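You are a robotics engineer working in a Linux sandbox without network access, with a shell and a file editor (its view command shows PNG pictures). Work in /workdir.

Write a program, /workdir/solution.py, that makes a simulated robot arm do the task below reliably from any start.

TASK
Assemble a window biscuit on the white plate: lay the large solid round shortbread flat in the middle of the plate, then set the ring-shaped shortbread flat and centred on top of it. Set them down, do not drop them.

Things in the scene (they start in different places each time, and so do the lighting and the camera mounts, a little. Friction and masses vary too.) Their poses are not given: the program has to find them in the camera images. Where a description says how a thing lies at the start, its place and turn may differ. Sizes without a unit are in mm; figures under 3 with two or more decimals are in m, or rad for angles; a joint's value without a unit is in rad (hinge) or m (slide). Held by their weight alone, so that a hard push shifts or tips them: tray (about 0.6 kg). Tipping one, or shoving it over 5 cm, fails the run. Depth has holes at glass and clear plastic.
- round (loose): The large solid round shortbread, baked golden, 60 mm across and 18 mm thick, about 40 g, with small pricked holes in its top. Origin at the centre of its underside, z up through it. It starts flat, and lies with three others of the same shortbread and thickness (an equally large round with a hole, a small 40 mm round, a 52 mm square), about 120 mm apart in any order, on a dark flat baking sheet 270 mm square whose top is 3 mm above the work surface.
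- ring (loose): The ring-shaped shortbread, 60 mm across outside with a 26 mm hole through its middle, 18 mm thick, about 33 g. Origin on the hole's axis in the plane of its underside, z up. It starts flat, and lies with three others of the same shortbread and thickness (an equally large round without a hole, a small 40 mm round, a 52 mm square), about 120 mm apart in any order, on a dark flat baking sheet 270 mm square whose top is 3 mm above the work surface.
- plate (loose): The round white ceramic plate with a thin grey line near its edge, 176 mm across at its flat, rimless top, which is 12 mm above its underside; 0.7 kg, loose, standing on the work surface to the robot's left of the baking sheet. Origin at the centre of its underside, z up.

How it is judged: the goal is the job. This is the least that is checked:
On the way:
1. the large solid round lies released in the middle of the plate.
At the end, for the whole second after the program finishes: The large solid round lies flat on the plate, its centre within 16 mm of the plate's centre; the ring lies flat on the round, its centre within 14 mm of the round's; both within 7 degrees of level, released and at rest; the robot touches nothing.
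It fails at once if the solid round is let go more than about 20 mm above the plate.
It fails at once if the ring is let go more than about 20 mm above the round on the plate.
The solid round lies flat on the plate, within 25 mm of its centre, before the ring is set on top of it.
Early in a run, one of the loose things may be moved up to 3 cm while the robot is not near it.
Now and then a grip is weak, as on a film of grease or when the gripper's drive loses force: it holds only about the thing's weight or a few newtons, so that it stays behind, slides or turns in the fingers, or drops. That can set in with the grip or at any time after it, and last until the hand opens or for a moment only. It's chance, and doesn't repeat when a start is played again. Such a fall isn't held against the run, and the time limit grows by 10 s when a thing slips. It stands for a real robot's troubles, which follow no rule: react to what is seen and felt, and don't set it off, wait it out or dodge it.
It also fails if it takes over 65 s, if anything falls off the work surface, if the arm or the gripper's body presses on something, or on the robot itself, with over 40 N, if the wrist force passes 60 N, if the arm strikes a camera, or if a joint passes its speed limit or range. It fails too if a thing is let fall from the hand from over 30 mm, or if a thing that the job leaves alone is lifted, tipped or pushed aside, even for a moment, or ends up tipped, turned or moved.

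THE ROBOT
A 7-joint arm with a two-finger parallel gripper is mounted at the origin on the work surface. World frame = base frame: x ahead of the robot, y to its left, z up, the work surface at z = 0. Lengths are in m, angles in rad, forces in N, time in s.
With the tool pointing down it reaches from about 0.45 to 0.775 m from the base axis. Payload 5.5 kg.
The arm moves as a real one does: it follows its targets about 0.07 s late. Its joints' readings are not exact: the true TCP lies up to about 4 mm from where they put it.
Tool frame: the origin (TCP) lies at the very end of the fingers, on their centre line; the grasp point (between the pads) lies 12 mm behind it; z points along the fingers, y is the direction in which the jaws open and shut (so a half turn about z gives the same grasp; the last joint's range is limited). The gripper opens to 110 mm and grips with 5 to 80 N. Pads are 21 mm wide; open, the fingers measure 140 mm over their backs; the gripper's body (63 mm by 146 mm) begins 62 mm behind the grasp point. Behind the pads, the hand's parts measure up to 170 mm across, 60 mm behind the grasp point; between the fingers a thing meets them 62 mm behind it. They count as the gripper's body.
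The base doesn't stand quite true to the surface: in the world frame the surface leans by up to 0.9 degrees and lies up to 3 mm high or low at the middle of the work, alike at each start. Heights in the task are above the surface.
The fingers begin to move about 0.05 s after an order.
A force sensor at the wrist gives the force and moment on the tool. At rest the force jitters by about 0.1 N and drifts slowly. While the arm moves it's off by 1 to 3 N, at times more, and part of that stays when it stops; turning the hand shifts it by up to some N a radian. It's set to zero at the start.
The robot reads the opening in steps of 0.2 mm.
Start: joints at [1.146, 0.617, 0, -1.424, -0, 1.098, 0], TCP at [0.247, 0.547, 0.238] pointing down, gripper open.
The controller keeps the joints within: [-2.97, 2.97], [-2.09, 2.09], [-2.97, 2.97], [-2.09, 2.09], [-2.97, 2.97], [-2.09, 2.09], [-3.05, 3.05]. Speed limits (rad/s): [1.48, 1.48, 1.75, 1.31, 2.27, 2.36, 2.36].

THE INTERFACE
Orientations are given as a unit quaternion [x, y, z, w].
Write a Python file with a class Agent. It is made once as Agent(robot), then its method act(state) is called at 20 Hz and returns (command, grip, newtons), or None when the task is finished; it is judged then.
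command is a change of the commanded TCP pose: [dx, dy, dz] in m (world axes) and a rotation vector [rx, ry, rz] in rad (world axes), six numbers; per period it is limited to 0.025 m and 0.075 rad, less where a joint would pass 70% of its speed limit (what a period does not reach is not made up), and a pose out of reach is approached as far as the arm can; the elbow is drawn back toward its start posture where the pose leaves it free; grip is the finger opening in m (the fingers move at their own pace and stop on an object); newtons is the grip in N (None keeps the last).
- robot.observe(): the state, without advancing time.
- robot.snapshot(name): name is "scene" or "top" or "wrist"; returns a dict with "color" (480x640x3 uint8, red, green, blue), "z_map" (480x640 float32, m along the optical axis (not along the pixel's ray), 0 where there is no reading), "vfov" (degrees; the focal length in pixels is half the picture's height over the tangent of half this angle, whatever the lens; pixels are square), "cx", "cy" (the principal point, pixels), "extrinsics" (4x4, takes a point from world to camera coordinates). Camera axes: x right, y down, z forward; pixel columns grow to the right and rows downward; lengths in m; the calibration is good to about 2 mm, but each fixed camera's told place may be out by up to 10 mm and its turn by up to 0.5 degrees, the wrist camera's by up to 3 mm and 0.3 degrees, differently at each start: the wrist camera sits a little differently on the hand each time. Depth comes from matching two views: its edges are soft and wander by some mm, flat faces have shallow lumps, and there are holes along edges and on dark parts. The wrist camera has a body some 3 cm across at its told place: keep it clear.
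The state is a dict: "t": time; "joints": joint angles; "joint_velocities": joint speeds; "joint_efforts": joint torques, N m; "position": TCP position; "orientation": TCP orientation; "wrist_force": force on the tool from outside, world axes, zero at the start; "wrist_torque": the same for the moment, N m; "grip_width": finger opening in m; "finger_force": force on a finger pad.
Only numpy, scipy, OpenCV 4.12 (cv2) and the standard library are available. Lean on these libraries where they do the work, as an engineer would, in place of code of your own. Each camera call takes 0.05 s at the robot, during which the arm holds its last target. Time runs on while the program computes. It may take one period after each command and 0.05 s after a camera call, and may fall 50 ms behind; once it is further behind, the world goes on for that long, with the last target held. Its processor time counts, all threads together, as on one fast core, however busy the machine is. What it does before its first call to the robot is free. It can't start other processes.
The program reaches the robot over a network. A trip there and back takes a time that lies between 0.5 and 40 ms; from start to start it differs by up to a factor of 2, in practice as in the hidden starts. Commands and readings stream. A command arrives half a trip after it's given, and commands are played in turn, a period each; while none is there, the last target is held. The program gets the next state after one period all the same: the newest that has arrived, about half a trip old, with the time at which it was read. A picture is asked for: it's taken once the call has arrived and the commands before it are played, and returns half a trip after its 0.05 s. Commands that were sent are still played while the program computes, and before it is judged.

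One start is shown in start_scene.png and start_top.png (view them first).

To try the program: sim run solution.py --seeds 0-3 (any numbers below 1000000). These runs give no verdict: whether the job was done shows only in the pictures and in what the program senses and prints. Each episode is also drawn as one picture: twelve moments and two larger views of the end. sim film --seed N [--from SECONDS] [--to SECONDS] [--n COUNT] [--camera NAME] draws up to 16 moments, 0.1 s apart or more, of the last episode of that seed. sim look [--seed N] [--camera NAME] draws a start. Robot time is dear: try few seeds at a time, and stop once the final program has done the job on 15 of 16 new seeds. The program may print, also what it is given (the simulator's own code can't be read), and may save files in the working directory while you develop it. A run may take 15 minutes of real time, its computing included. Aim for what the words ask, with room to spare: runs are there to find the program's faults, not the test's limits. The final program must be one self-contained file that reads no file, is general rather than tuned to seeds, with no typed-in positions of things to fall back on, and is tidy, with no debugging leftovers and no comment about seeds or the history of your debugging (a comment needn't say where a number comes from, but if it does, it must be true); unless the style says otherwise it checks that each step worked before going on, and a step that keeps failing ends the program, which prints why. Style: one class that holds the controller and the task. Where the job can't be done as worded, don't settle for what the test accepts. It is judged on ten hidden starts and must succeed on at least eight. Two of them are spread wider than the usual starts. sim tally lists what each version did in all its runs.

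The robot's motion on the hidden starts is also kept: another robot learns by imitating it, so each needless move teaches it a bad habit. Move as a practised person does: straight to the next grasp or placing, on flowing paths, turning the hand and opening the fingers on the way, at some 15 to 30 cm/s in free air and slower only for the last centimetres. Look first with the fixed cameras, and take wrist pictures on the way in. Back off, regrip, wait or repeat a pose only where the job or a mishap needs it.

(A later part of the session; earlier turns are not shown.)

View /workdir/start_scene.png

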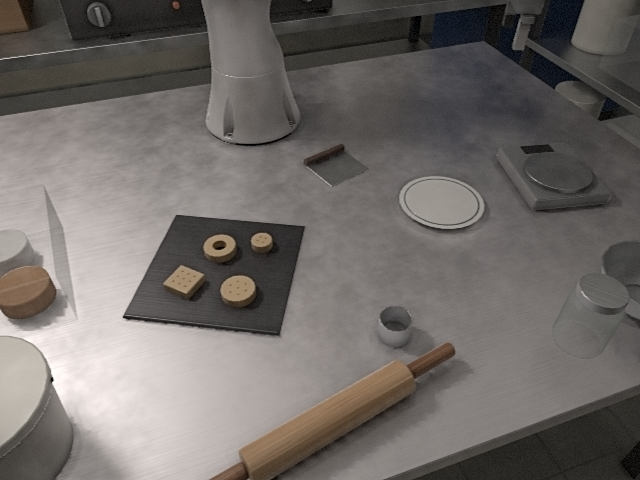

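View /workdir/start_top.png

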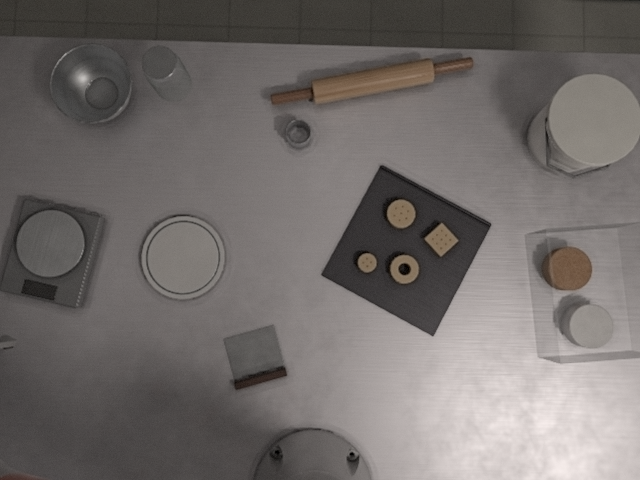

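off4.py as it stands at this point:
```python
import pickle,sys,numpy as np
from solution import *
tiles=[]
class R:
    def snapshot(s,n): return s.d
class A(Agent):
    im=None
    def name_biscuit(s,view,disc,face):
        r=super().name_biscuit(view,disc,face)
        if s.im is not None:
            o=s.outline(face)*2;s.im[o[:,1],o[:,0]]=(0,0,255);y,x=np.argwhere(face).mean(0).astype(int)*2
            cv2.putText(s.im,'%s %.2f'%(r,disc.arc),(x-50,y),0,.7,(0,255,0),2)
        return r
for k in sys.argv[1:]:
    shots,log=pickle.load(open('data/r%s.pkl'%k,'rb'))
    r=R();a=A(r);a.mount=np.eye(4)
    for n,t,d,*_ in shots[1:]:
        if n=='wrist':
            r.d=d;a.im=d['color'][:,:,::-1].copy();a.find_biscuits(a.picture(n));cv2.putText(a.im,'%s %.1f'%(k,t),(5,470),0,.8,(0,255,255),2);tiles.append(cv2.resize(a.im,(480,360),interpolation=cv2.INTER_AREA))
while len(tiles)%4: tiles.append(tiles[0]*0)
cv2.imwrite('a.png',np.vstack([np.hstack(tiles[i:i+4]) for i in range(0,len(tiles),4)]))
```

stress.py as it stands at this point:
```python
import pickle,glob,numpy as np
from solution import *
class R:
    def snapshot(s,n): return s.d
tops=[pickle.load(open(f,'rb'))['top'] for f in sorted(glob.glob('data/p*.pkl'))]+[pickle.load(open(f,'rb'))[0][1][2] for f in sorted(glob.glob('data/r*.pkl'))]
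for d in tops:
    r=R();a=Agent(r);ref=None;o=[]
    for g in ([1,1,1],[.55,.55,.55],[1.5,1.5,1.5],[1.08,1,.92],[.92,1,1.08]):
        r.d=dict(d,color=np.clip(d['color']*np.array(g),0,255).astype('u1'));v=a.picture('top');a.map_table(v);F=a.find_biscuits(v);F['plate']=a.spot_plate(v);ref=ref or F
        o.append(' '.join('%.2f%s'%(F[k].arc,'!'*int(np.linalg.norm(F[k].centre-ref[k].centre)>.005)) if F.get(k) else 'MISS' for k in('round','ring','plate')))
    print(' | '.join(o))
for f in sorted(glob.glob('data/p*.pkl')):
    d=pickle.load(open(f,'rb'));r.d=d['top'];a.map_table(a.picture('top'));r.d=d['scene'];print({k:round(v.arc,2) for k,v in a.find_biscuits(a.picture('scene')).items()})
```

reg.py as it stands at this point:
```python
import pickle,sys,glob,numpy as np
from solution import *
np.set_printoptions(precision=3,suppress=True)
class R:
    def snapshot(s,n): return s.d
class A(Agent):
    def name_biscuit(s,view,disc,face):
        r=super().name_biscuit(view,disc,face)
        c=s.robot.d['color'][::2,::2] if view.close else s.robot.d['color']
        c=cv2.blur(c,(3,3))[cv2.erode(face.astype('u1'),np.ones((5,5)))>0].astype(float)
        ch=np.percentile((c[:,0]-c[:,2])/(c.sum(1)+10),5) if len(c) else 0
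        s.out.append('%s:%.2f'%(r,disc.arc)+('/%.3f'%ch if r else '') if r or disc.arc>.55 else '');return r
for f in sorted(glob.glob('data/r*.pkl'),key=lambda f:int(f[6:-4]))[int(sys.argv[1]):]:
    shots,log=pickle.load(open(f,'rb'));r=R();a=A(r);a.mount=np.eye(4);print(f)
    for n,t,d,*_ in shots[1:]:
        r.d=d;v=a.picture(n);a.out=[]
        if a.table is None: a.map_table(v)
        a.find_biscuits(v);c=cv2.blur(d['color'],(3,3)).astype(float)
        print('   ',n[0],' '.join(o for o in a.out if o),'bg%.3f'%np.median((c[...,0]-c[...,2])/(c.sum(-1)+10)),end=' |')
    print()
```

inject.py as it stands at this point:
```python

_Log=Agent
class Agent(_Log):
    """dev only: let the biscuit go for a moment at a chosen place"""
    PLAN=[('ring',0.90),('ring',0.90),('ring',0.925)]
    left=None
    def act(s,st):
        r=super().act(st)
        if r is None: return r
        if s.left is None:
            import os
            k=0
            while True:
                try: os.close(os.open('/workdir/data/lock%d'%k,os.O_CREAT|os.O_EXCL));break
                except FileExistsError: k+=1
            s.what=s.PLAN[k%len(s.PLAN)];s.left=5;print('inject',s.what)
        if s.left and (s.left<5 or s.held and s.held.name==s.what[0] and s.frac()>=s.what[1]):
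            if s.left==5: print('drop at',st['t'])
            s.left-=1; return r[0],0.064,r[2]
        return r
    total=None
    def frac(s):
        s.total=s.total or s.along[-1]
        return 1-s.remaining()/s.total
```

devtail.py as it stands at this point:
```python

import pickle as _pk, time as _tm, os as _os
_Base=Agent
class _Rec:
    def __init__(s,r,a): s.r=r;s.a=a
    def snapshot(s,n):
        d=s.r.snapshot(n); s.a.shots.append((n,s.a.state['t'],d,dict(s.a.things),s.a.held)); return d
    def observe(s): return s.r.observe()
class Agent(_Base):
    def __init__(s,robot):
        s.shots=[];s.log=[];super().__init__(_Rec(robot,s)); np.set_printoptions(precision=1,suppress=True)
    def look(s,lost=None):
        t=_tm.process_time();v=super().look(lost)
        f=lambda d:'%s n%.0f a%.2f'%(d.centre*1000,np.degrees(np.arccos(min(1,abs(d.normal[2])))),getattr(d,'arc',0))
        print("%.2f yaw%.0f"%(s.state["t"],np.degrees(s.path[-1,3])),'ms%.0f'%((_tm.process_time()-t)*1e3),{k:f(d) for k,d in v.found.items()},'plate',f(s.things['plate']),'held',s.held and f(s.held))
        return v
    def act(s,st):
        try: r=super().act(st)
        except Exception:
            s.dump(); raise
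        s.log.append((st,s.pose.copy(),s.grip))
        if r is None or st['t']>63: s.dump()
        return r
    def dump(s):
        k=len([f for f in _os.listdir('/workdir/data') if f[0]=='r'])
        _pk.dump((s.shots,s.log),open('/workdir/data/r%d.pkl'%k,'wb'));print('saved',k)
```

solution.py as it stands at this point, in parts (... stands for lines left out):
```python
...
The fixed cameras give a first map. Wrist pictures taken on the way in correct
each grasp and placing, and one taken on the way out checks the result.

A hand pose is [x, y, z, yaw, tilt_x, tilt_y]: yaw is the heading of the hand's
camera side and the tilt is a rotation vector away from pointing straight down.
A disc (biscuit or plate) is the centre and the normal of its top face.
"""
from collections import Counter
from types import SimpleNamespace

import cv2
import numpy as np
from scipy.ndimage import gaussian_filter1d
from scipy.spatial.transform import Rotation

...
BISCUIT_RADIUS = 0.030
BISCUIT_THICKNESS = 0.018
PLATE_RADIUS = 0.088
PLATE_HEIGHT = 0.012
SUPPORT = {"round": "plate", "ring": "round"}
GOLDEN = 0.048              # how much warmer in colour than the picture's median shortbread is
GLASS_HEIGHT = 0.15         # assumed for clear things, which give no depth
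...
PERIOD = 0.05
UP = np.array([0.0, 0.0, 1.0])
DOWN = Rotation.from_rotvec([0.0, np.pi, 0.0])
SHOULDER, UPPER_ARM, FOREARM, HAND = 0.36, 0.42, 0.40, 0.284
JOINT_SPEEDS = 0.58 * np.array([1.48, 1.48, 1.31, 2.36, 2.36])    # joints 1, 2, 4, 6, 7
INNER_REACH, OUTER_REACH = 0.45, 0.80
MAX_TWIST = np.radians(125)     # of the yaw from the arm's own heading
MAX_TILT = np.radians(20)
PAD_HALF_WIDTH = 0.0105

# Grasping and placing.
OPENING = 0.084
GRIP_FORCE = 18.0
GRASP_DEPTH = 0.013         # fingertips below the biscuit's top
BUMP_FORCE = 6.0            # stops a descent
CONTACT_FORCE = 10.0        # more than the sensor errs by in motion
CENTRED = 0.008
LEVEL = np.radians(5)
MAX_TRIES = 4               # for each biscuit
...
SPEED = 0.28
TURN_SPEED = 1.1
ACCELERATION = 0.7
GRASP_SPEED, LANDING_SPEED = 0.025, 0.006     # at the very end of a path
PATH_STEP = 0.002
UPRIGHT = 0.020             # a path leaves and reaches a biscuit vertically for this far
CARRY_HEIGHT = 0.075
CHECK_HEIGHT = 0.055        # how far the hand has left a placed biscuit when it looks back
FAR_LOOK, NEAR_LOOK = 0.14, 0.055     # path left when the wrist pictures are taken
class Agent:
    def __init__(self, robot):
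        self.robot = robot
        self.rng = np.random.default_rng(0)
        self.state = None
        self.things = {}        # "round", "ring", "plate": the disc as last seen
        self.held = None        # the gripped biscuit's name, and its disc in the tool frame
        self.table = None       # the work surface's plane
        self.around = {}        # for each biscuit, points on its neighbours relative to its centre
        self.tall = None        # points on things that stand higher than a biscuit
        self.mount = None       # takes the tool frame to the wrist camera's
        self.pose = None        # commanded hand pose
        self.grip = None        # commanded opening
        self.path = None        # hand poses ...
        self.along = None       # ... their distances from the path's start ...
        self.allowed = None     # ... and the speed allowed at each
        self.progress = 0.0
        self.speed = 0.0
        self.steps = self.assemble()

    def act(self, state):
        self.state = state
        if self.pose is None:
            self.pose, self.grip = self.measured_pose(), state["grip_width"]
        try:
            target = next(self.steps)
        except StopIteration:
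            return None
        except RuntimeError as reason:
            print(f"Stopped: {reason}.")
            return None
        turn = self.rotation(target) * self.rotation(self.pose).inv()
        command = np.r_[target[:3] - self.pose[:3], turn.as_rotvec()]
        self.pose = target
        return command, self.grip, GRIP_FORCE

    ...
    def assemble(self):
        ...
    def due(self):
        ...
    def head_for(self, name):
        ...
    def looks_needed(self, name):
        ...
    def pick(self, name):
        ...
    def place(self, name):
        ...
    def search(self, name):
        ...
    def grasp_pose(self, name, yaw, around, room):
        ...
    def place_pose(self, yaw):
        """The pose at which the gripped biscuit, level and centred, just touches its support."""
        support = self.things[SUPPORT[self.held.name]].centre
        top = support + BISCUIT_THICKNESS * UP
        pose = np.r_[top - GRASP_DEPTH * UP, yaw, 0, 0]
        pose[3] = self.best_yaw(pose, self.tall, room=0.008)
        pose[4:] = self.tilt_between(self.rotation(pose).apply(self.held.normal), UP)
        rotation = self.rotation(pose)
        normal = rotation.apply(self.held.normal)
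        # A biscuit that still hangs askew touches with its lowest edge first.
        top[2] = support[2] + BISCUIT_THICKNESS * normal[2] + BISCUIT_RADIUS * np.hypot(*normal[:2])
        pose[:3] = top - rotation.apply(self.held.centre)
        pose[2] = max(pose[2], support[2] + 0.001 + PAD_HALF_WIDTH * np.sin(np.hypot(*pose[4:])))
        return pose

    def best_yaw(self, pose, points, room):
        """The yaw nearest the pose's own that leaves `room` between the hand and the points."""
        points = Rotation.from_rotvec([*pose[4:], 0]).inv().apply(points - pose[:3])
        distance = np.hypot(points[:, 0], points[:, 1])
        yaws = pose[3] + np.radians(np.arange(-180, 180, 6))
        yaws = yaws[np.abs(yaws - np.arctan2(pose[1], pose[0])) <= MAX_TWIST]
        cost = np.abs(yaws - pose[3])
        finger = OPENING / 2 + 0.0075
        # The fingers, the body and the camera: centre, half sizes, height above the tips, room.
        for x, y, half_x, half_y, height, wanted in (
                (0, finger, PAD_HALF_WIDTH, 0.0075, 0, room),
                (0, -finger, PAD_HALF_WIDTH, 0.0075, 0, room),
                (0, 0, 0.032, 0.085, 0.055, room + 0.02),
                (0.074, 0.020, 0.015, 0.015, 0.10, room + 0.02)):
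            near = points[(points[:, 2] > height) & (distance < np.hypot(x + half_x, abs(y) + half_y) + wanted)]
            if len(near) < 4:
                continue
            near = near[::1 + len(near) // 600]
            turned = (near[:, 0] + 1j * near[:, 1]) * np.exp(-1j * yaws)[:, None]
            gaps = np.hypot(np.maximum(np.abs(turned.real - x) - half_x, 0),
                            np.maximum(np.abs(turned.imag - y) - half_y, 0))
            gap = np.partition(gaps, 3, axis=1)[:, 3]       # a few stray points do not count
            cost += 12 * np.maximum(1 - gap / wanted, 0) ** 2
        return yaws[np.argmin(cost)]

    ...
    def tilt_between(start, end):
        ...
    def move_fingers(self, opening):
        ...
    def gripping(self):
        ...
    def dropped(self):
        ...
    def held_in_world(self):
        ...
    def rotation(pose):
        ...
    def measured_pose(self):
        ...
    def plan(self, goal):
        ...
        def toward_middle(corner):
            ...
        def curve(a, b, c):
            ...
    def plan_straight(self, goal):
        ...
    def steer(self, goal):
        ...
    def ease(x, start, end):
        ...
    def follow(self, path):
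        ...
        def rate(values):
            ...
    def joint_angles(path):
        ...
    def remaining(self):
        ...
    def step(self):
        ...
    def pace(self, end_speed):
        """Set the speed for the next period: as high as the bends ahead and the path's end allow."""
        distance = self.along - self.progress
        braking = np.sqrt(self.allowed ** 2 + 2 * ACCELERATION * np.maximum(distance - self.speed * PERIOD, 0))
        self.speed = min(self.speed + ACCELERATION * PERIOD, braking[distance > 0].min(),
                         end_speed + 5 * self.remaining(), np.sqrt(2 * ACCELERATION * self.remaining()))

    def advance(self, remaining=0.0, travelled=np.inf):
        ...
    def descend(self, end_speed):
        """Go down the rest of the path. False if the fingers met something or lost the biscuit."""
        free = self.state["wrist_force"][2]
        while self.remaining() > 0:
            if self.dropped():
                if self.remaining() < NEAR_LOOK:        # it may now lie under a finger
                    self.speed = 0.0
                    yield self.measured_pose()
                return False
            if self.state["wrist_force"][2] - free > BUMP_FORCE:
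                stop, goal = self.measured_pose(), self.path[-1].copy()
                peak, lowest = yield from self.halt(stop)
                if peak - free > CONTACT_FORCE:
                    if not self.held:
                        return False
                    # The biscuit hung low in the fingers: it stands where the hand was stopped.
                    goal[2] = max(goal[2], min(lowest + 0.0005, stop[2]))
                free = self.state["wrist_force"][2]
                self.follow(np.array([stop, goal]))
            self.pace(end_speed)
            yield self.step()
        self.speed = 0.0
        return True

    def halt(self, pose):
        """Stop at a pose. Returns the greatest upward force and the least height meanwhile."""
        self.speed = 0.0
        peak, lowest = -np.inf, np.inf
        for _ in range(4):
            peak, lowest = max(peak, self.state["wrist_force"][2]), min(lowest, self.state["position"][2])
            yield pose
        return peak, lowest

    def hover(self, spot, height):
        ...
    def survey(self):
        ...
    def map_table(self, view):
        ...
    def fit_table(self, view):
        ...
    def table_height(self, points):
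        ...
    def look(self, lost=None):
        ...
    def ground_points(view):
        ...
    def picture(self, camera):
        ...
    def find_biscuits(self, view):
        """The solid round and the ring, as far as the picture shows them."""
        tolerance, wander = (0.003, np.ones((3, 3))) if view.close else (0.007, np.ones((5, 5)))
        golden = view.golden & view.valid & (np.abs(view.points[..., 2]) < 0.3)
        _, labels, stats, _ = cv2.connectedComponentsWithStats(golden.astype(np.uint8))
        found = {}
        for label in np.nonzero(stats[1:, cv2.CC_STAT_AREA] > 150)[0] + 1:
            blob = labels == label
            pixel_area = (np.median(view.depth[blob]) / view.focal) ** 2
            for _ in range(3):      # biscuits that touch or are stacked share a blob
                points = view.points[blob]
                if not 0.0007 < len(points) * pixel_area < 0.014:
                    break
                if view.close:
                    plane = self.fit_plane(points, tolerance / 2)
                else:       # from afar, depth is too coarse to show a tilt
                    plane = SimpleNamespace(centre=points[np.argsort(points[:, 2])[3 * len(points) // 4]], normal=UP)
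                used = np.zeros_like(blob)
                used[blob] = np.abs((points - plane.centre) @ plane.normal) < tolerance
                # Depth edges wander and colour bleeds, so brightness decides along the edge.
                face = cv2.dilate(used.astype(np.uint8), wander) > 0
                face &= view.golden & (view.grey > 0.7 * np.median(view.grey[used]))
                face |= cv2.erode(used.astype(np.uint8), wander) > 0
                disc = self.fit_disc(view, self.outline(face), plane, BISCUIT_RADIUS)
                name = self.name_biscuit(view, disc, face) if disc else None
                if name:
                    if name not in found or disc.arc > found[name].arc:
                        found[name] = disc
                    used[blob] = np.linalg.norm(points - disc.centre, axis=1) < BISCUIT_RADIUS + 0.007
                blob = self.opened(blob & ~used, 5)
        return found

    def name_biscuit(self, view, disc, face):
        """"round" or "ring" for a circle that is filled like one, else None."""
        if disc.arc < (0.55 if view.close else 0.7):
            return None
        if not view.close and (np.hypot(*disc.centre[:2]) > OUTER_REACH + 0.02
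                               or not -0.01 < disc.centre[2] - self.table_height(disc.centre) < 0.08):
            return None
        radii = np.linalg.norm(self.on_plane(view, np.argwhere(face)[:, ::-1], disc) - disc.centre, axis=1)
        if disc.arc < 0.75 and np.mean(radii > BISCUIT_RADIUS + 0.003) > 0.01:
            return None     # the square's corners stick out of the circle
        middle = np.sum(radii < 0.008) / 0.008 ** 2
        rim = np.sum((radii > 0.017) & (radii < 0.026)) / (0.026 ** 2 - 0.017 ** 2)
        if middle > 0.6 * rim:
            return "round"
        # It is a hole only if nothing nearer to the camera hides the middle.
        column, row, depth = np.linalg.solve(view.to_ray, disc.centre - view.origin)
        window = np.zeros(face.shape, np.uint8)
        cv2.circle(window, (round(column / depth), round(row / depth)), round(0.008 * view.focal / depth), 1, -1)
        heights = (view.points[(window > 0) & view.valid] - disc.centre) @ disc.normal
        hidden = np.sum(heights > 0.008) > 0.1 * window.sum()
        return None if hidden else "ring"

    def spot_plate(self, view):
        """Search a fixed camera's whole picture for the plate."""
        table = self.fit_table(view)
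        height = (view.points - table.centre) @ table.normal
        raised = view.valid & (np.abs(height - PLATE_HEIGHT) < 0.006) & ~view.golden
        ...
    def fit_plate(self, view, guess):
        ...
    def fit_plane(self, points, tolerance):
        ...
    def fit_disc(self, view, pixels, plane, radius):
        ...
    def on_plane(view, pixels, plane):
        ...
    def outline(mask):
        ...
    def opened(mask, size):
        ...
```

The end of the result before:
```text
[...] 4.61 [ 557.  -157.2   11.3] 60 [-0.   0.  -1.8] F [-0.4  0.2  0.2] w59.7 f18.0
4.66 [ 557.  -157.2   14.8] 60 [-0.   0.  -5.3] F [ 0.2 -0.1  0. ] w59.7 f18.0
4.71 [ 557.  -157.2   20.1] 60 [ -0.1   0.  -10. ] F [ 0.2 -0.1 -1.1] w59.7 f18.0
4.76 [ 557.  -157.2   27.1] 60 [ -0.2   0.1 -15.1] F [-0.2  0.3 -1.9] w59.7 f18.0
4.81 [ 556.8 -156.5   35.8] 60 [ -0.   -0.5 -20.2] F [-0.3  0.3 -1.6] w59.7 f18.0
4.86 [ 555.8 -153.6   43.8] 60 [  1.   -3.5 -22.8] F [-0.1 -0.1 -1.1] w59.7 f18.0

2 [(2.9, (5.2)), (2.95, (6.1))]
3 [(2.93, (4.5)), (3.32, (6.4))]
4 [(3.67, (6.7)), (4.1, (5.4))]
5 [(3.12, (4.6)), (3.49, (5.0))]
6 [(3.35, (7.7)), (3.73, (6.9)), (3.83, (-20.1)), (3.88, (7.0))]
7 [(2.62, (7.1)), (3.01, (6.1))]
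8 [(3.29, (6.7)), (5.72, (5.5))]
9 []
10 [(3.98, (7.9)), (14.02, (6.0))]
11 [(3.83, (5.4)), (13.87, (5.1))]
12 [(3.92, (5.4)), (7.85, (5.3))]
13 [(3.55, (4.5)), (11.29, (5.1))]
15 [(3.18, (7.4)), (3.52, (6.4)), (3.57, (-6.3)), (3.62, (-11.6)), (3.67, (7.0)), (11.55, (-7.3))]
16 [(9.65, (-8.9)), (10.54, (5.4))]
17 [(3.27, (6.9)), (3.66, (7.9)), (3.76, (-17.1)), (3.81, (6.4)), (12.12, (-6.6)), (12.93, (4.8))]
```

```bash
cd /workdir; python3 - <<'E'
s=open('solution.py').read()
def rep(a,b):
    global s
    assert s.count(a)==1,a
    s=s.replace(a,b)
rep("from collections import Counter\n","from collections import Counter, deque\n")
rep("        self.state = None\n","        self.state = None\n        self.forces = deque(maxlen=15)      # the latest upward forces at the wrist\n")
rep("        self.state = state\n","        self.state = state\n        self.forces.append(state[\"wrist_force\"][2])\n")
rep('''        free = self.state["wrist_force"][2]
        while self.remaining() > 0:''','''        free = np.median(self.forces)
        while self.remaining() > 0:''')
rep('''            if self.state["wrist_force"][2] - free > BUMP_FORCE:
''','''            low = self.state["position"][2] - self.path[-1, 2] < 0.025      # enough to touch anything
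            if low and self.forces[-1] - free > BUMP_FORCE:
''')
rep('''                free = self.state["wrist_force"][2]
''','''                free = self.forces[-1]
''')
rep('max(peak, self.state["wrist_force"][2])','max(peak, self.forces[-1])')
rep('''        self.speed = min(self.speed + ACCELERATION * PERIOD, braking[distance > 0].min(),
                         end_speed + 5 * self.remaining(), np.sqrt(2 * ACCELERATION * self.remaining()))
''','''        arriving = min(0.06 + 2.2 * self.remaining(), end_speed + 5 * self.remaining())
        self.speed = min(self.speed + ACCELERATION * PERIOD, braking[distance > 0].min(), arriving)
''')
open('solution.py','w').write(s)
E
cat > inject2.py <<'E'

_Log=Agent
class Agent(_Log):
    """dev only: set a biscuit down so far off that it tips"""
    PLAN=[('ring',(0.036,0.0)),('ring',(-0.02,0.034)),('round',(0.0,-0.094))]
    what=None
    def place_pose(s,yaw):
        p=super().place_pose(yaw)
        if s.what is None:
            import os
            k=0
            while True:
                try: os.close(os.open('/workdir/data/lock%d'%k,os.O_CREAT|os.O_EXCL));break
                except FileExistsError: k+=1
            s.what=s.PLAN[k%len(s.PLAN)];s.done=False;print('inject',s.what)
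        if not s.done and s.held.name==s.what[0]: p[:2]+=s.what[1]
        return p
    def search(s,name):
        s.done=True
        yield from super().search(name)
E
python3 - <<'E'
s=open('/workdir/devtail.py').read()
s=s.replace("    def dump(s):","    def halt(s,pose):\n        r=yield from super().halt(pose)\n        print('HALT',s.state['t'],r);return r\n    def dump(s):")
open('/workdir/devtail.py','w').write(s)
E
rm data/lock*; cat solution.py devtail.py inject2.py > devi.py; sim run devi.py --seeds 15-17 | cut -c1-230
```

```text
seed 15: ran (19.78 s, 0.11 s of it while the program computed)
  peaks (forces smoothed over 0.04 s; joint_speed as a share of its limit): {'wrist_N': 7.52, 'joint_speed': 0.59}
  printed:
    3.57 yaw66 ms25 {'round': '[ 599.  -231.6   25.5] n1 a1.00'} plate [568.8 347.1  15.6] n1 a0.85 held None
    3.94 yaw66 ms30 {'round': '[ 598.4 -230.8   25.6] n1 a1.00'} plate [568.8 347.1  15.6] n1 a0.85 held None
    inject ('round', (0.0, -0.094))
    6.47 yaw66 ms18 {} plate [568.8 347.1  15.6] n1 a0.85 held [ -1.    3.3 -13.1] n1 a0.00
    6.85 yaw66 ms24 {} plate [586.8 362.9  15.3] n1 a0.46 held [ -0.9   3.  -13. ] n1 a0.00
    8.38 yaw66 ms20 {'round': '[586.9 245.6  26.8] n12 a1.00'} plate [586.6 362.5  15.3] n1 a0.54 held None
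    The round was not seen lying flat and centred.
    9.16 yaw66 ms33 {'round': '[586.3 247.   27.2] n12 a1.00'} plate [586.8 362.8  15.3] n1 a0.54 held None
    9.53 yaw66 ms33 {'round': '[586.5 248.   27.8] n12 a0.96'} plate [586.7 362.5  15.8] n1 a0.58 held None
    11.11 yaw66 ms25 {} plate [585.3 360.6  15.1] n1 a0.71 held [  1.3   2.7 -13.3] n1 a0.00
    12.54 yaw66 ms35 {'round': '[585.  359.   32.6] n1 a1.00'} plate [585.5 361.6  15.1] n1 a0.90 held None
    13.72 yaw66 ms21 {} plate [585.5 361.6  15.1] n1 a0.90 held None
    14.10 yaw66 ms32 {'ring': '[667.2 -55.5  26. ] n1 a1.00'} plate [585.5 361.6  15.1] n1 a0.90 held None
    16.77 yaw66 ms28 {'round': '[584.8 360.8  32.8] n1 a0.73'} plate [585.5 361.   15.3] n1 a0.75 held [ -1.5   3.4 -11.7] n0 a0.00
    18.40 yaw66 ms21 {'ring': '[584.9 360.1  50.8] n0 a1.00'} plate [585.5 361.7  15.3] n1 a0.92 held None
    The window biscuit is assembled.
    saved 20
seed 16: ran (17.59 s, 0.07 s of it while the program computed)
  peaks (forces smoothed over 0.04 s; joint_speed as a share of its limit): {'wrist_N': 12.27, 'joint_speed': 0.58}
  printed:
    2.57 yaw66 ms29 {'round': '[489.8   9.8  22.4] n1 a1.00'} plate [413.1 242.5  11.6] n1 a0.35 held None
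    3.00 yaw66 ms23 {'round': '[489.7  10.5  22.6] n1 a0.98'} plate [413.1 242.5  11.6] n1 a0.35 held None
    inject ('ring', (0.036, 0.0))
    5.03 yaw66 ms21 {} plate [410.5 241.   12.5] n1 a0.75 held [ -0.5   0.4 -13.2] n1 a0.00
    6.47 yaw66 ms18 {'round': '[410.4 240.3  30. ] n1 a1.00'} plate [410.3 241.6  12.6] n1 a0.94 held None
    7.50 yaw66 ms36 {} plate [410.3 241.6  12.6] n1 a0.94 held None
    7.88 yaw66 ms35 {'ring': '[ 422.3 -124.4   22.5] n1 a0.81'} plate [410.3 241.6  12.6] n1 a0.94 held None
    10.37 yaw66 ms32 {'round': '[410.6 240.2  30. ] n1 a0.92'} plate [410.9 241.2  12.5] n1 a0.75 held [ -0.7   0.4 -13.2] n1 a0.00
    12.01 yaw66 ms25 {'round': '[410.6 240.5  30. ] n2 a0.75', 'ring': '[463.1 241.8  41. ] n21 a0.88'} plate [410.5 241.8  12.5] n1 a0.92 held None
    The ring was not seen lying flat and centred.
    12.44 yaw66 ms26 {'ring': '[463.  241.8  40.9] n22 a1.00', 'round': '[410.5 240.4  29.9] n1 a0.62'} plate [410.7 242.   12.5] n1 a0.92 held None
    12.78 yaw66 ms31 {'ring': '[463.1 242.1  41. ] n22 a1.00', 'round': '[410.9 240.5  30.1] n1 a0.67'} plate [410.8 242.   12.6] n1 a0.92 held None
    14.56 yaw66 ms20 {} plate [410.5 241.1  12.5] n1 a0.73 held [ -0.6   0.3 -13.5] n2 a0.00
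    16.19 yaw66 ms21 {'ring': '[410.3 239.6  48.3] n1 a1.00'} plate [410.3 241.7  12.6] n1 a0.90 held None
    The window biscuit is assembled.
    saved 18
seed 17: ran (20.21 s)
  peaks (forces smoothed over 0.04 s; joint_speed as a share of its limit): {'wrist_N': 19.62, 'joint_speed': 0.65}
  printed:
    3.42 yaw66 ms26 {'round': '[ 535.8 -244.1   24.5] n1 a1.00'} plate [532.  264.8  10.4] n1 a1.00 held None
    3.80 yaw66 ms27 {'round': '[ 535.7 -244.2   24.6] n1 a1.00', 'ring': '[ 414.5 -229.2   22.2] n1 a0.77'} plate [532.  264.8  10.4] n1 a1.00 held None
    inject ('ring', (-0.02, 0.034))
    6.47 yaw66 ms19 {} plate [545.1 245.2  15. ] n1 a0.58 held [ -0.9   0.6 -13.1] n1 a0.00
    6.78 yaw66 ms19 {} plate [543.8 243.3  14.7] n1 a0.71 held [ -0.6   0.5 -13.1] n1 a0.00
    8.20 yaw66 ms30 {'round': '[543.3 242.7  32.2] n1 a1.00'} plate [543.9 244.1  14.8] n1 a0.90 held None
    9.92 yaw66 ms25 {'ring': '[ 413.4 -229.    23.2] n1 a1.00'} plate [543.9 244.1  14.8] n1 a0.90 held None
    12.89 yaw66 ms25 {} plate [543.1 243.3  14.7] n1 a0.67 held [ -0.1   0.5 -13.2] n1 a0.00
    14.46 yaw66 ms25 {'ring': '[515.6 290.   41. ] n22 a0.62'} plate [543.5 243.7  14.7] n1 a0.77 held None
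    The ring was not seen lying flat and centred.
    14.88 yaw66 ms30 {'round': '[542.6 242.8  32.3] n1 a0.79', 'ring': '[515.8 289.4  41.1] n22 a0.92'} plate [543.4 243.5  14.7] n1 a0.77 held None
    15.14 yaw66 ms45 {'ring': '[516.6 285.2  33.8] n2 a0.75', 'round': '[542.7 242.8  31.8] n1 a0.77'} plate [543.1 243.9  14.2] n1 a0.77 held None
    16.87 yaw90 ms24 {} plate [543.5 243.5  14.9] n1 a0.65 held [ -3.1   1.9 -20.8] n22 a0.00
    HALT 17.8833 (np.float64(23.2005293892452), np.float64(0.03946269544022349))
    18.83 yaw90 ms34 {'ring': '[544.1 245.6  51.7] n1 a1.00'} plate [544.4 242.3  16. ] n1 a0.62 held None
    The window biscuit is assembled.
    saved 19
seed 15 drawn, picture: /workdir/pics/film_26_15.png
seed 16 drawn, picture: /workdir/pics/film_26_16.png
seed 17 drawn, picture: /workdir/pics/film_26_17.png
3 run
```

```bash
cd /workdir; python3 off4.py 19
```

View /workdir/a.png

View /workdir/pics/film_26_17.png

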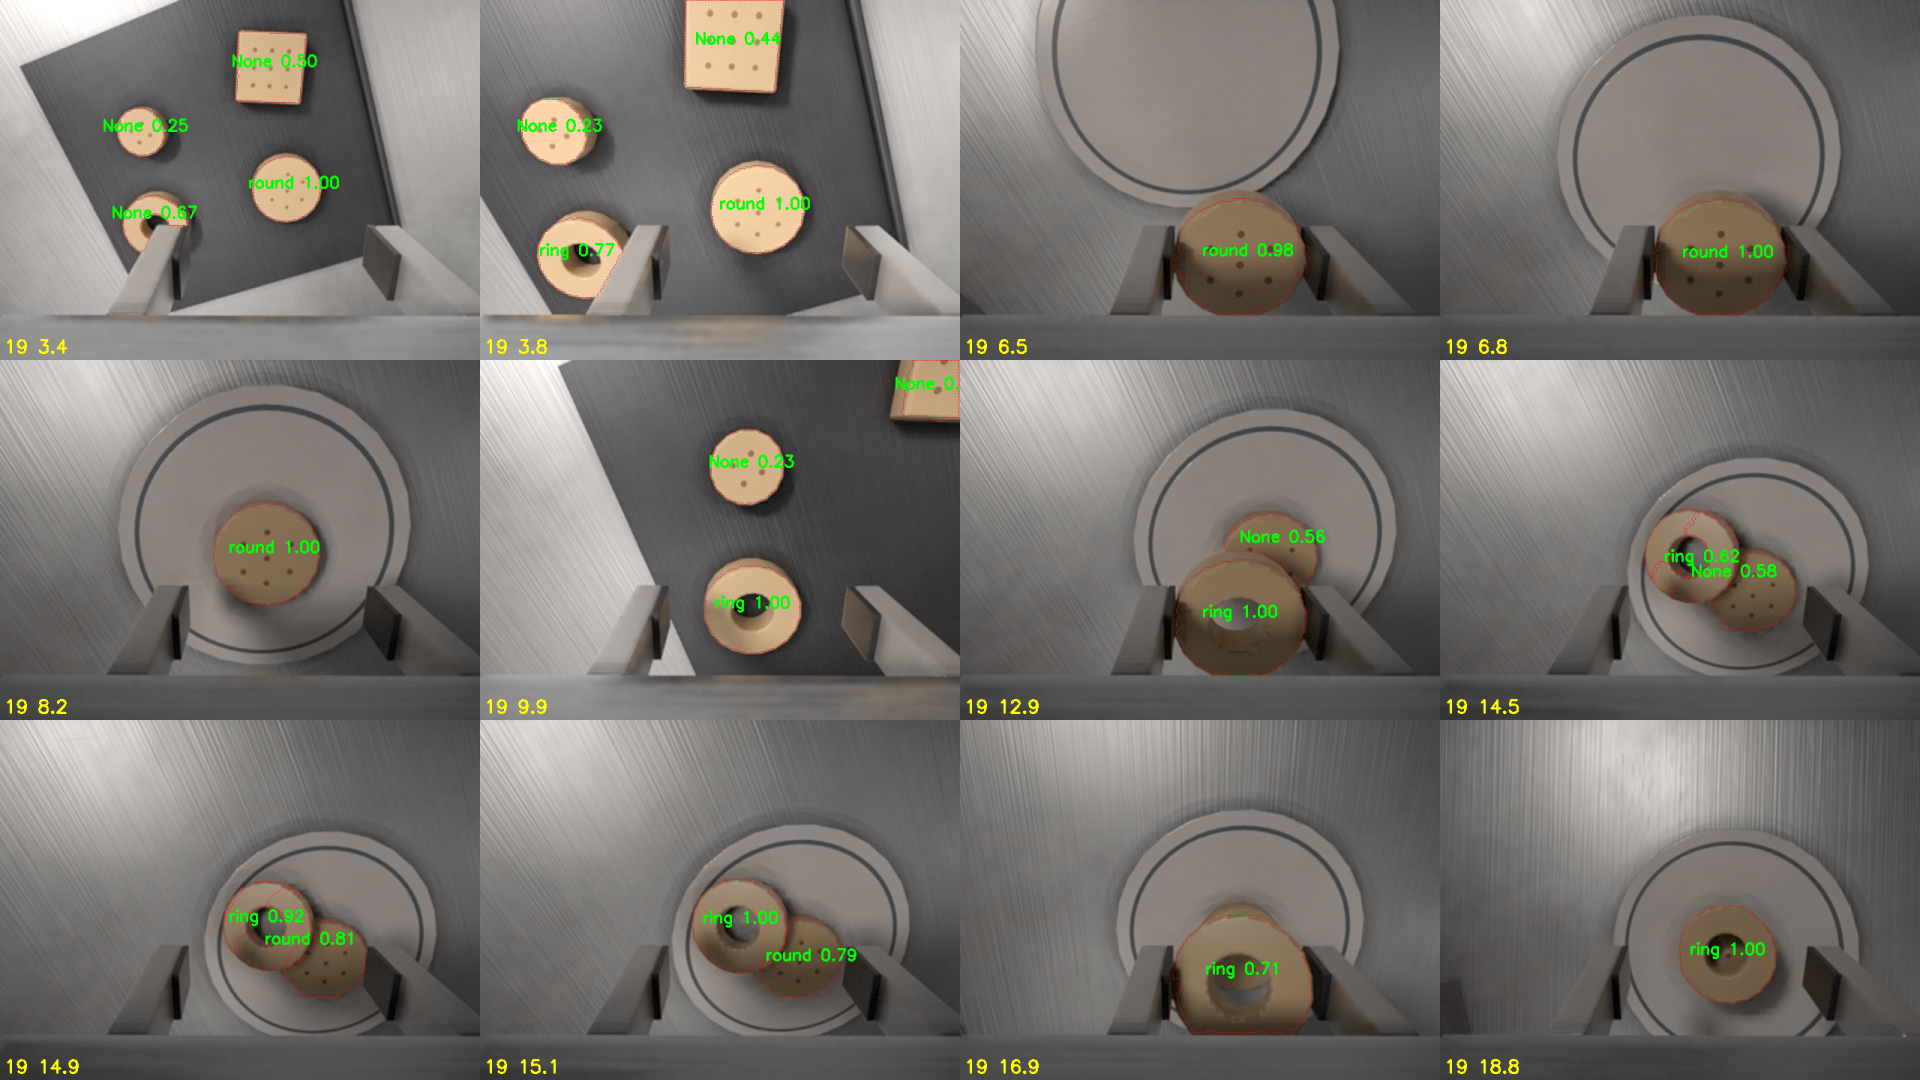

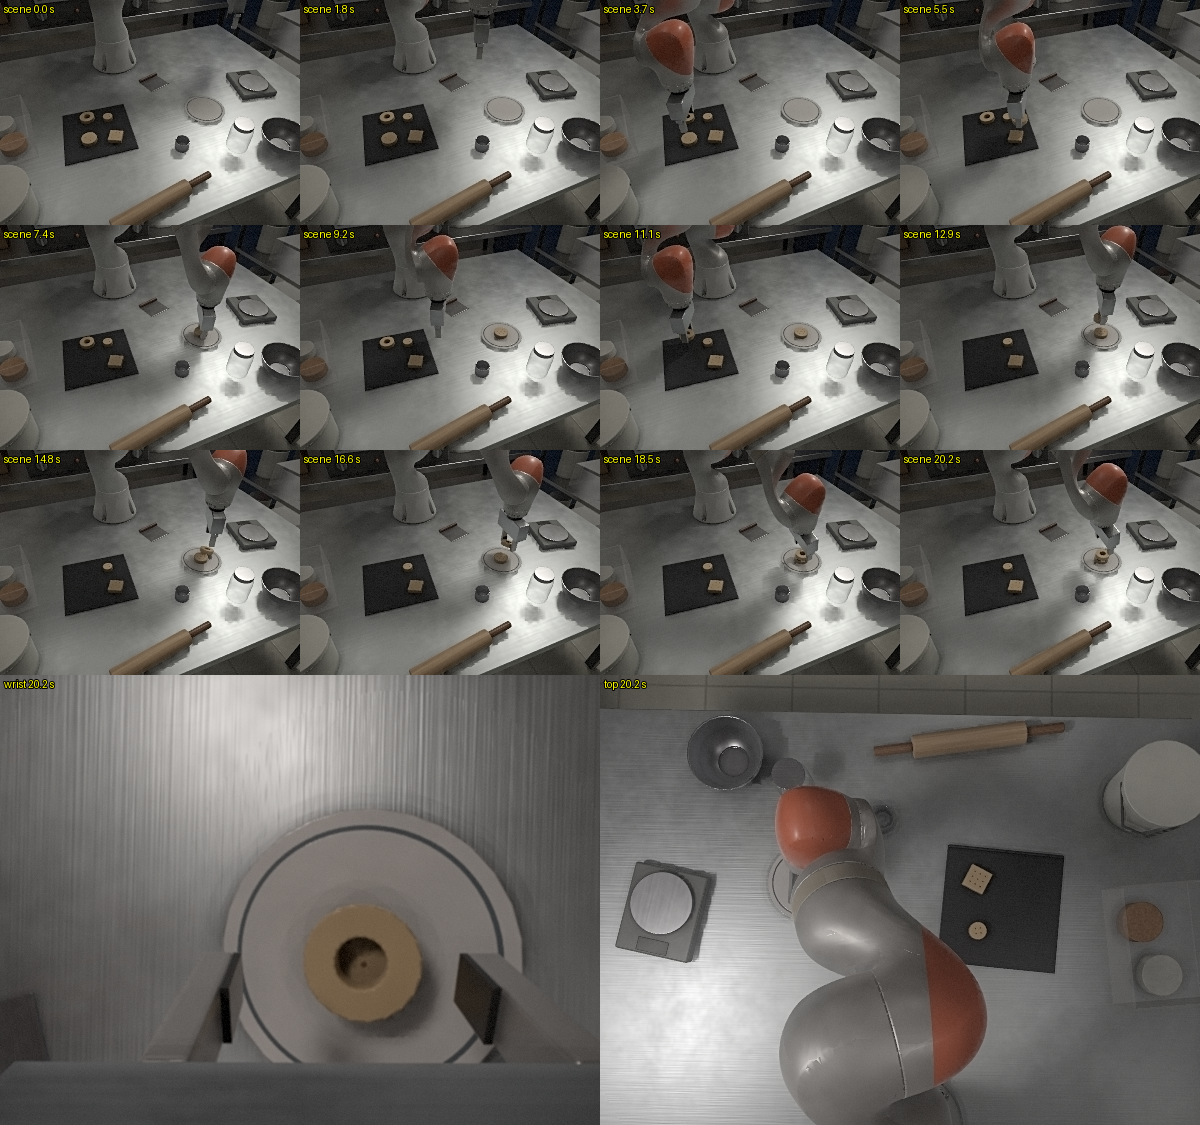

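```bash
cd /workdir; python3 - <<'E'
s=open('solution.py').read()
def rep(a,b):
    global s
    assert s.count(a)==1,a
    s=s.replace(a,b)
def between(a,b,new):
    global s
    i=s.index(a);j=s.index(b,i);s=s[:i]+new+s[j:]
between("            blob = labels == label\n","        return found\n",'''            blob = labels == label
            pixel_area = (np.median(view.depth[blob]) / view.focal) ** 2
            points, rest = view.points[blob], blob
            for _ in range(3):      # biscuits that touch or are stacked share a blob
                if not 0.0007 < rest.sum() * pixel_area < 0.014:
                    break
                if view.close:
                    plane = self.fit_plane(view.points[rest], tolerance / 2)
                else:       # from afar, depth is too coarse to show a tilt
                    top = np.percentile(view.points[rest, 2], 75)
                    plane = SimpleNamespace(centre=np.r_[points[0, :2], top], normal=UP)
                used = np.zeros_like(blob)
                used[blob] = np.abs((points - plane.centre) @ plane.normal) < tolerance
                if not used.any():
                    break
                # Depth edges wander and colour bleeds, so brightness decides along the edge.
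                face = cv2.dilate(used.astype(np.uint8), wander) > 0
                face &= view.golden & (view.grey > 0.7 * np.median(view.grey[used]))
                face |= cv2.erode(used.astype(np.uint8), wander) > 0
                disc = self.fit_disc(view, self.outline(face), plane, BISCUIT_RADIUS)
                name = self.name_biscuit(view, disc, face) if disc else None
                if name:
                    if name not in found or disc.arc > found[name].arc:
                        found[name] = disc
                    used[blob] = np.linalg.norm(points - disc.centre, axis=1) < BISCUIT_RADIUS + 0.007
                rest = self.opened(rest & ~used, 5)
''')
between("        middle = np.sum(radii < 0.008)","        window = np.zeros(face.shape",'''        column, row, depth = np.linalg.solve(view.to_ray, disc.centre - view.origin)
        pixel_area = depth ** 3 / view.focal ** 2 / ((view.origin - disc.centre) @ disc.normal)

        def filled(inner, outer):
            return np.sum((radii >= inner) & (radii < outer)) * pixel_area / (np.pi * (outer ** 2 - inner ** 2))

        if filled(0.017, 0.026) < 0.6:
            return None
        if filled(0, 0.008) > 0.6:
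            return "round"
        # It is a hole only if nothing nearer to the camera hides the middle.
''')
rep("        pose[2] = max(pose[2], support[2] + 0.001 + PAD_HALF_WIDTH * np.sin(np.hypot(*pose[4:])))\n",
'''        # The corners of a tilted hand's fingertips stay above the support.
        dip = np.abs(rotation.as_matrix()[2, :2]) @ [PAD_HALF_WIDTH, OPENING / 2 + FINGER_THICKNESS]
        pose[2] = max(pose[2], support[2] + dip + 0.001)
''')
rep("PAD_HALF_WIDTH = 0.0105\n","PAD_HALF_WIDTH, FINGER_THICKNESS = 0.0105, 0.015\n")
rep("finger = OPENING / 2 + 0.0075","finger = (OPENING + FINGER_THICKNESS) / 2")
s=s.replace("PAD_HALF_WIDTH, 0.0075, 0, room","PAD_HALF_WIDTH, FINGER_THICKNESS / 2, 0, room")
open('solution.py','w').write(s)
E
python3 stress.py | grep -c -E 'MISS|!'; python3 stress.py | tail -4; python3 reg.py 8 | sed 's#/0\.[0-9]*##g; s/bg0\.[0-9]*//g; s/  */ /g'; sed -n 1,300p solution.py; awk 'length>120' solution.py
```

```text
1
{'round': np.float64(0.9), 'ring': np.float64(0.92)}
{'ring': np.float64(0.85), 'round': np.float64(0.85)}
{'round': np.float64(0.98), 'ring': np.float64(0.94)}
{'round': np.float64(0.9), 'ring': np.float64(1.0)}
data/r8.pkl
 t ring:1.00 round:1.00 | w ring:1.00 round:1.00 | w round:1.00 | w ring:0.65 round:1.00 | w round:1.00 | w round:0.98 | w round:1.00 | w round:1.00 | w ring:1.00 | w ring:1.00 round:0.77 | w ring:1.00 |
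data/r9.pkl
 t round:1.00 ring:1.00 | w round:1.00 | w round:1.00 ring:1.00 | w round:1.00 | w round:1.00 | w round:0.98 | w round:0.98 | w ring:1.00 | w ring:0.98 round:0.85 | w ring:1.00 |
data/r10.pkl
 t round:0.98 ring:1.00 | w None:0.56 round:1.00 ring:1.00 | w round:1.00 ring:1.00 | w round:1.00 | w round:0.98 | w round:1.00 | w None:0.56 ring:1.00 | w round:1.00 ring:1.00 | w round:1.00 ring:1.00 | w ring:0.98 round:0.75 | w ring:1.00 | w ring:1.00 | s None:0.58 | t | w ring:1.00 |
data/r11.pkl
 t round:0.98 ring:1.00 | s ring:0.94 round:0.94 | w round:1.00 | w round:1.00 | w round:0.96 | w round:1.00 | w round:1.00 | w ring:0.60 | w ring:1.00 | w ring:1.00 None:0.73 | w round:1.00 ring:1.00 | w round:1.00 ring:1.00 | w ring:1.00 round:0.75 | w ring:1.00 |
data/r12.pkl
 t round:0.98 ring:1.00 | w ring:1.00 round:0.81 | w ring:0.92 round:1.00 | w None:0.81 | w round:0.83 | w round:1.00 | w round:1.00 | w round:1.00 | w ring:1.00 | w ring:1.00 round:0.75 | w ring:1.00 |
data/r13.pkl
 t ring:1.00 round:1.00 | w ring:0.85 round:1.00 | w ring:0.85 round:1.00 | w round:1.00 | w round:0.98 | w ring:1.00 | w ring:0.98 | w ring:1.00 | w ring:1.00 | w ring:1.00 |
data/r14.pkl
 t round:1.00 ring:1.00 | w ring:1.00 round:1.00 | w ring:1.00 round:1.00 | w round:0.98 | w round:0.98 | w round:1.00 | w ring:1.00 | w ring:0.96 round:0.77 | w ring:1.00 |
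data/r15.pkl
 t round:0.96 ring:1.00 | w round:1.00 | w round:1.00 | w round:1.00 | w round:0.98 | w round:1.00 | w | w ring:1.00 | w ring:1.00 round:0.81 | w ring:1.00 |
data/r16.pkl
 t ring:1.00 round:1.00 | w ring:0.85 round:1.00 | w ring:0.85 round:1.00 | w round:1.00 | w round:1.00 | w ring:1.00 | w ring:1.00 round:0.83 | w ring:1.00 | w ring:1.00 | w ring:1.00 | w ring:1.00 |
data/r17.pkl
 t round:1.00 ring:1.00 | w ring:1.00 round:1.00 | w ring:1.00 round:1.00 | w round:0.98 | w round:1.00 | w round:1.00 | w ring:1.00 | w ring:0.98 round:0.85 | w ring:1.00 None:0.75 | w ring:1.00 None:0.71 | w ring:1.00 None:0.62 | w ring:1.00 |
data/r18.pkl
 t round:1.00 ring:1.00 | w round:1.00 | w round:0.98 | w round:0.85 | w round:1.00 | w | w ring:0.81 | w ring:0.90 round:0.92 | w None:0.71 ring:1.00 | w ring:1.00 None:0.56 | w None:0.67 ring:1.00 | w ring:0.88 | w ring:1.00 |
data/r19.pkl
 t round:1.00 ring:1.00 | w round:1.00 None:0.67 | w round:1.00 ring:0.77 | w round:0.98 | w round:1.00 | w round:1.00 | w ring:1.00 | w ring:1.00 None:0.58 | w None:0.58 ring:1.00 | w round:0.81 ring:1.00 | w ring:1.00 None:0.69 | w ring:0.71 | w ring:1.00 |
data/r20.pkl
 t ring:0.98 | s None:0.56 round:0.96 ring:0.85 | w None:0.56 round:1.00 | w round:1.00 | w round:1.00 | w round:0.94 | w round:1.00 | w round:1.00 | w round:0.96 | w round:1.00 | w round:1.00 | w | w ring:1.00 | w ring:1.00 round:0.75 | w ring:1.00 |
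"""Assemble a window biscuit: the solid round on the plate, the ring on the round.

The fixed cameras give a first map. Wrist pictures taken on the way in correct
each grasp and placing, and one taken on the way out checks the result.

A hand pose is [x, y, z, yaw, tilt_x, tilt_y]: yaw is the heading of the hand's
camera side and the tilt is a rotation vector away from pointing straight down.
A disc (biscuit or plate) is the centre and the normal of its top face.
"""
from collections import Counter, deque
from types import SimpleNamespace

import cv2
import numpy as np
from scipy.ndimage import gaussian_filter1d
from scipy.spatial.transform import Rotation

# The things. Lengths are in m throughout.
BISCUIT_RADIUS = 0.030
BISCUIT_THICKNESS = 0.018
PLATE_RADIUS = 0.088
PLATE_HEIGHT = 0.012
SUPPORT = {"round": "plate", "ring": "round"}
GOLDEN = 0.048              # how much warmer in colour than the picture's median shortbread is
GLASS_HEIGHT = 0.15         # assumed for clear things, which give no depth

# The robot.
PERIOD = 0.05
UP = np.array([0.0, 0.0, 1.0])
DOWN = Rotation.from_rotvec([0.0, np.pi, 0.0])
SHOULDER, UPPER_ARM, FOREARM, HAND = 0.36, 0.42, 0.40, 0.284
JOINT_SPEEDS = 0.58 * np.array([1.48, 1.48, 1.31, 2.36, 2.36])    # joints 1, 2, 4, 6, 7
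INNER_REACH, OUTER_REACH = 0.45, 0.80
MAX_TWIST = np.radians(125)     # of the yaw from the arm's own heading
MAX_TILT = np.radians(20)
PAD_HALF_WIDTH, FINGER_THICKNESS = 0.0105, 0.015

# Grasping and placing.
OPENING = 0.084
GRIP_FORCE = 18.0
GRASP_DEPTH = 0.013         # fingertips below the biscuit's top
BUMP_FORCE = 6.0            # stops a descent
CONTACT_FORCE = 10.0        # more than the sensor errs by in motion
CENTRED = 0.008
LEVEL = np.radians(5)
MAX_TRIES = 4               # for each biscuit

# Paths.
SPEED = 0.28
TURN_SPEED = 1.1
ACCELERATION = 0.7
GRASP_SPEED, LANDING_SPEED = 0.025, 0.006     # at the very end of a path
PATH_STEP = 0.002
UPRIGHT = 0.020             # a path leaves and reaches a biscuit vertically for this far
CARRY_HEIGHT = 0.075
CHECK_HEIGHT = 0.055        # how far the hand has left a placed biscuit when it looks back
FAR_LOOK, NEAR_LOOK = 0.14, 0.055     # path left when the wrist pictures are taken


class Agent:
    def __init__(self, robot):
        self.robot = robot
        self.rng = np.random.default_rng(0)
        self.state = None
        self.forces = deque(maxlen=15)      # the latest upward forces at the wrist
        self.things = {}        # "round", "ring", "plate": the disc as last seen
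        self.held = None        # the gripped biscuit's name, and its disc in the tool frame
        self.table = None       # the work surface's plane
        self.around = {}        # for each biscuit, points on its neighbours relative to its centre
        self.tall = None        # points on things that stand higher than a biscuit
        self.mount = None       # takes the tool frame to the wrist camera's
        self.pose = None        # commanded hand pose
        self.grip = None        # commanded opening
        self.path = None        # hand poses ...
        self.along = None       # ... their distances from the path's start ...
        self.allowed = None     # ... and the speed allowed at each
        self.progress = 0.0
        self.speed = 0.0
        self.steps = self.assemble()

    def act(self, state):
        self.state = state
        self.forces.append(state["wrist_force"][2])
        if self.pose is None:
            self.pose, self.grip = self.measured_pose(), state["grip_width"]
        try:
            target = next(self.steps)
        except StopIteration:
            return None
        except RuntimeError as reason:
            print(f"Stopped: {reason}.")
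            return None
        turn = self.rotation(target) * self.rotation(self.pose).inv()
        command = np.r_[target[:3] - self.pose[:3], turn.as_rotvec()]
        self.pose = target
        return command, self.grip, GRIP_FORCE

    # ------------------------------------------------------------------ the task

    def assemble(self):
        """The whole job, as a generator of one hand pose per period."""
        self.survey()
        failures = Counter()
        name = "round"
        self.head_for(name)
        while name:
            trouble = (yield from self.pick(name)) or (yield from self.place(name))
            if not trouble:
                following = "ring" if name == "round" else None
                if following:
                    self.head_for(following)
                    yield from self.advance(travelled=CHECK_HEIGHT)
                else:
                    self.plan_straight(self.pose + np.r_[CHECK_HEIGHT * UP, 0, 0, 0])
                    yield from self.advance()
                if name in self.look().found and self.due() == following:
                    name = following
                    continue
                trouble = "was not seen lying flat and centred"
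            print(f"The {name} {trouble}.")
            failures[name] += 1
            yield from self.search(name)
            if self.due() and failures[name] >= MAX_TRIES:
                raise RuntimeError(f"{MAX_TRIES} tries failed; at the last the {name} {trouble}")
            name = self.due()
            if name:
                self.head_for(name)
        print("The window biscuit is assembled.")

    def due(self):
        """The biscuit that has to be moved next; None when the job is done."""
        for name, support in SUPPORT.items():
            top, below = self.things[name], self.things[support]
            offset = top.centre - below.centre
            if (np.hypot(*offset[:2]) > CENTRED or abs(offset[2] - BISCUIT_THICKNESS) > 0.005
                    or top.normal @ below.normal < np.cos(LEVEL)):
                return name
        return None

    def head_for(self, name):
        """Plan the way to a biscuit."""
        around = self.things[name].centre + self.around[name]
        self.plan(self.grasp_pose(name, self.pose[3], around, room=0.016))

    def looks_needed(self, name):
        """Where on the way in to take pictures: early too, if only a fixed camera saw the thing."""
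        early = not self.things[name].close and self.remaining() > FAR_LOOK
        return (FAR_LOOK, NEAR_LOOK) if early else (NEAR_LOOK,)

    def pick(self, name):
        """Follow the planned way to a biscuit and grip it. Returns what went wrong, if anything."""
        self.grip = OPENING
        around = np.empty((0, 3))
        for remaining in self.looks_needed(name):
            yield from self.advance(remaining=remaining)
            view = self.look()
            if name in view.found:
                around = np.vstack([around, self.ground_points(view)])
                self.steer(self.grasp_pose(name, self.path[-1, 3], around, room=0.008))
        if name not in view.found:
            return "was not where it had been seen"
        if not (yield from self.descend(GRASP_SPEED)):
            return "could not be reached: the fingers met something"
        yield from self.move_fingers(0.0)
        if not self.gripping():
            yield from self.move_fingers(OPENING)
            return "was missed"
        self.held = SimpleNamespace(name=name, centre=-GRASP_DEPTH * UP, normal=-UP,
                                    width=self.state["grip_width"], lost=False)
        return None

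    def place(self, name):
        """Carry the gripped biscuit over and set it down. Returns what went wrong, if anything."""
        self.plan(self.place_pose(self.pose[3]))
        for remaining in self.looks_needed("plate"):
            yield from self.advance(remaining=remaining)
            if self.dropped():
                break
            self.look()
            self.steer(self.place_pose(self.path[-1, 3]))
        if not self.things["plate"].close and not self.dropped():
            yield from self.hover(self.things["plate"].centre, 0.16)
            self.look()
            if not self.things["plate"].close:
                raise RuntimeError("the wrist camera does not find the plate")
            self.plan(self.place_pose(self.pose[3]))
        yield from self.descend(LANDING_SPEED)
        self.things[name] = self.held_in_world()
        dropped, self.held = self.dropped(), None
        if dropped:
            return "slipped out of the fingers"
        yield from self.move_fingers(OPENING)
        return None

    def search(self, name):
        """After a setback, rise over the biscuit's last known place and find it again."""
        self.grip = OPENING
        for height in (0.10, 0.22):
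            yield from self.hover(self.things[name].centre, height)
            view = self.look(lost=name)
            for seen, disc in view.found.items():
                self.around[seen] = self.ground_points(view) - disc.centre
            if name in view.found:
                return
            for camera in ("scene", "top"):
                found = self.find_biscuits(self.picture(camera))
                if name in found:
                    self.things[name], self.around[name] = found[name], np.empty((0, 3))
                    return
        raise RuntimeError(f"no camera shows the {name} lying anywhere within reach")

    # ------------------------------------------------------- grasps and placings

    def grasp_pose(self, name, yaw, around, room):
        """The pose that grips a biscuit across its middle, clear of the points `around`."""
        disc = self.things[name]
        if not INNER_REACH - 0.05 < np.hypot(*disc.centre[:2]) < OUTER_REACH:
            raise RuntimeError(f"the {name} is out of reach")
        pose = np.r_[disc.centre - GRASP_DEPTH * disc.normal, yaw, self.tilt_between(UP, disc.normal)]
        apart = np.linalg.norm(np.cross(around - disc.centre, disc.normal), axis=1) > BISCUIT_RADIUS + 0.010
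        pose[3] = self.best_yaw(pose, np.vstack([around[apart], self.tall]), room)
        return pose

    def place_pose(self, yaw):
        """The pose at which the gripped biscuit, level and centred, just touches its support."""
        support = self.things[SUPPORT[self.held.name]].centre
        top = support + BISCUIT_THICKNESS * UP
        pose = np.r_[top - GRASP_DEPTH * UP, yaw, 0, 0]
        pose[3] = self.best_yaw(pose, self.tall, room=0.008)
        pose[4:] = self.tilt_between(self.rotation(pose).apply(self.held.normal), UP)
        rotation = self.rotation(pose)
        normal = rotation.apply(self.held.normal)
        # A biscuit that still hangs askew touches with its lowest edge first.
        top[2] = support[2] + BISCUIT_THICKNESS * normal[2] + BISCUIT_RADIUS * np.hypot(*normal[:2])
        pose[:3] = top - rotation.apply(self.held.centre)
        # The corners of a tilted hand's fingertips stay above the support.
        dip = np.abs(rotation.as_matrix()[2, :2]) @ [PAD_HALF_WIDTH, OPENING / 2 + FINGER_THICKNESS]
        pose[2] = max(pose[2], support[2] + dip + 0.001)
        return pose

    def best_yaw(self, pose, points, room):
        """The yaw nearest the pose's own that leaves `room` between the hand and the points."""
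        points = Rotation.from_rotvec([*pose[4:], 0]).inv().apply(points - pose[:3])
        distance = np.hypot(points[:, 0], points[:, 1])
        yaws = pose[3] + np.radians(np.arange(-180, 180, 6))
        yaws = yaws[np.abs(yaws - np.arctan2(pose[1], pose[0])) <= MAX_TWIST]
        cost = np.abs(yaws - pose[3])
        finger = (OPENING + FINGER_THICKNESS) / 2
        # The fingers, the body and the camera: centre, half sizes, height above the tips, room.
        for x, y, half_x, half_y, height, wanted in (
                (0, finger, PAD_HALF_WIDTH, FINGER_THICKNESS / 2, 0, room),
                (0, -finger, PAD_HALF_WIDTH, FINGER_THICKNESS / 2, 0, room),
                (0, 0, 0.032, 0.085, 0.055, room + 0.02),
                (0.074, 0.020, 0.015, 0.015, 0.10, room + 0.02)):
            near = points[(points[:, 2] > height) & (distance < np.hypot(x + half_x, abs(y) + half_y) + wanted)]
            if len(near) < 4:
                continue
            near = near[::1 + len(near) // 600]
            turned = (near[:, 0] + 1j * near[:, 1]) * np.exp(-1j * yaws)[:, None]
            gaps = np.hypot(np.maximum(np.abs(turned.real - x) - half_x, 0),
                            np.maximum(np.abs(turned.imag - y) - half_y, 0))
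            gap = np.partition(gaps, 3, axis=1)[:, 3]       # a few stray points do not count
            cost += 12 * np.maximum(1 - gap / wanted, 0) ** 2
        return yaws[np.argmin(cost)]

    @staticmethod
    def tilt_between(start, end):
        """The tilt that takes one near-vertical direction toward another; none if it is slight."""
        axis = np.cross(start, end)[:2]
        angle = np.arccos(np.clip(start @ end, -1, 1))
        return axis / np.linalg.norm(axis) * min(angle, MAX_TILT) if angle > LEVEL else np.zeros(2)

    def move_fingers(self, opening):
        """Open or close on the spot, until the fingers are clear of the biscuit or have stopped."""
        self.grip = opening
        for _ in range(30):
            before = self.state["grip_width"]
            yield self.pose
            width = self.state["grip_width"]
            if opening:
                done = width > 2 * BISCUIT_RADIUS + 0.008
            else:
                done = width < OPENING - 0.006 and (
                    abs(width - before) < 0.0005 or self.state["finger_force"] > GRIP_FORCE / 2)
            if done:
                if np.linalg.norm(self.state["position"] - self.pose[:3]) > 0.002:
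                    self.pose = self.measured_pose()        # the arm could not follow all the way
                return
        raise RuntimeError("the fingers do not move")

    def gripping(self):
        return abs(self.state["grip_width"] - 2 * BISCUIT_RADIUS) < 0.008

    def dropped(self):
        """Whether the fingers have lost the biscuit. A grip that is only weak keeps its width."""
        if self.held and not self.held.lost:
            slack = self.state["finger_force"] < 0.05 and abs(self.state["grip_width"] - self.held.width) > 0.003
            self.held.lost = slack or not self.gripping()
        return bool(self.held and self.held.lost)
```

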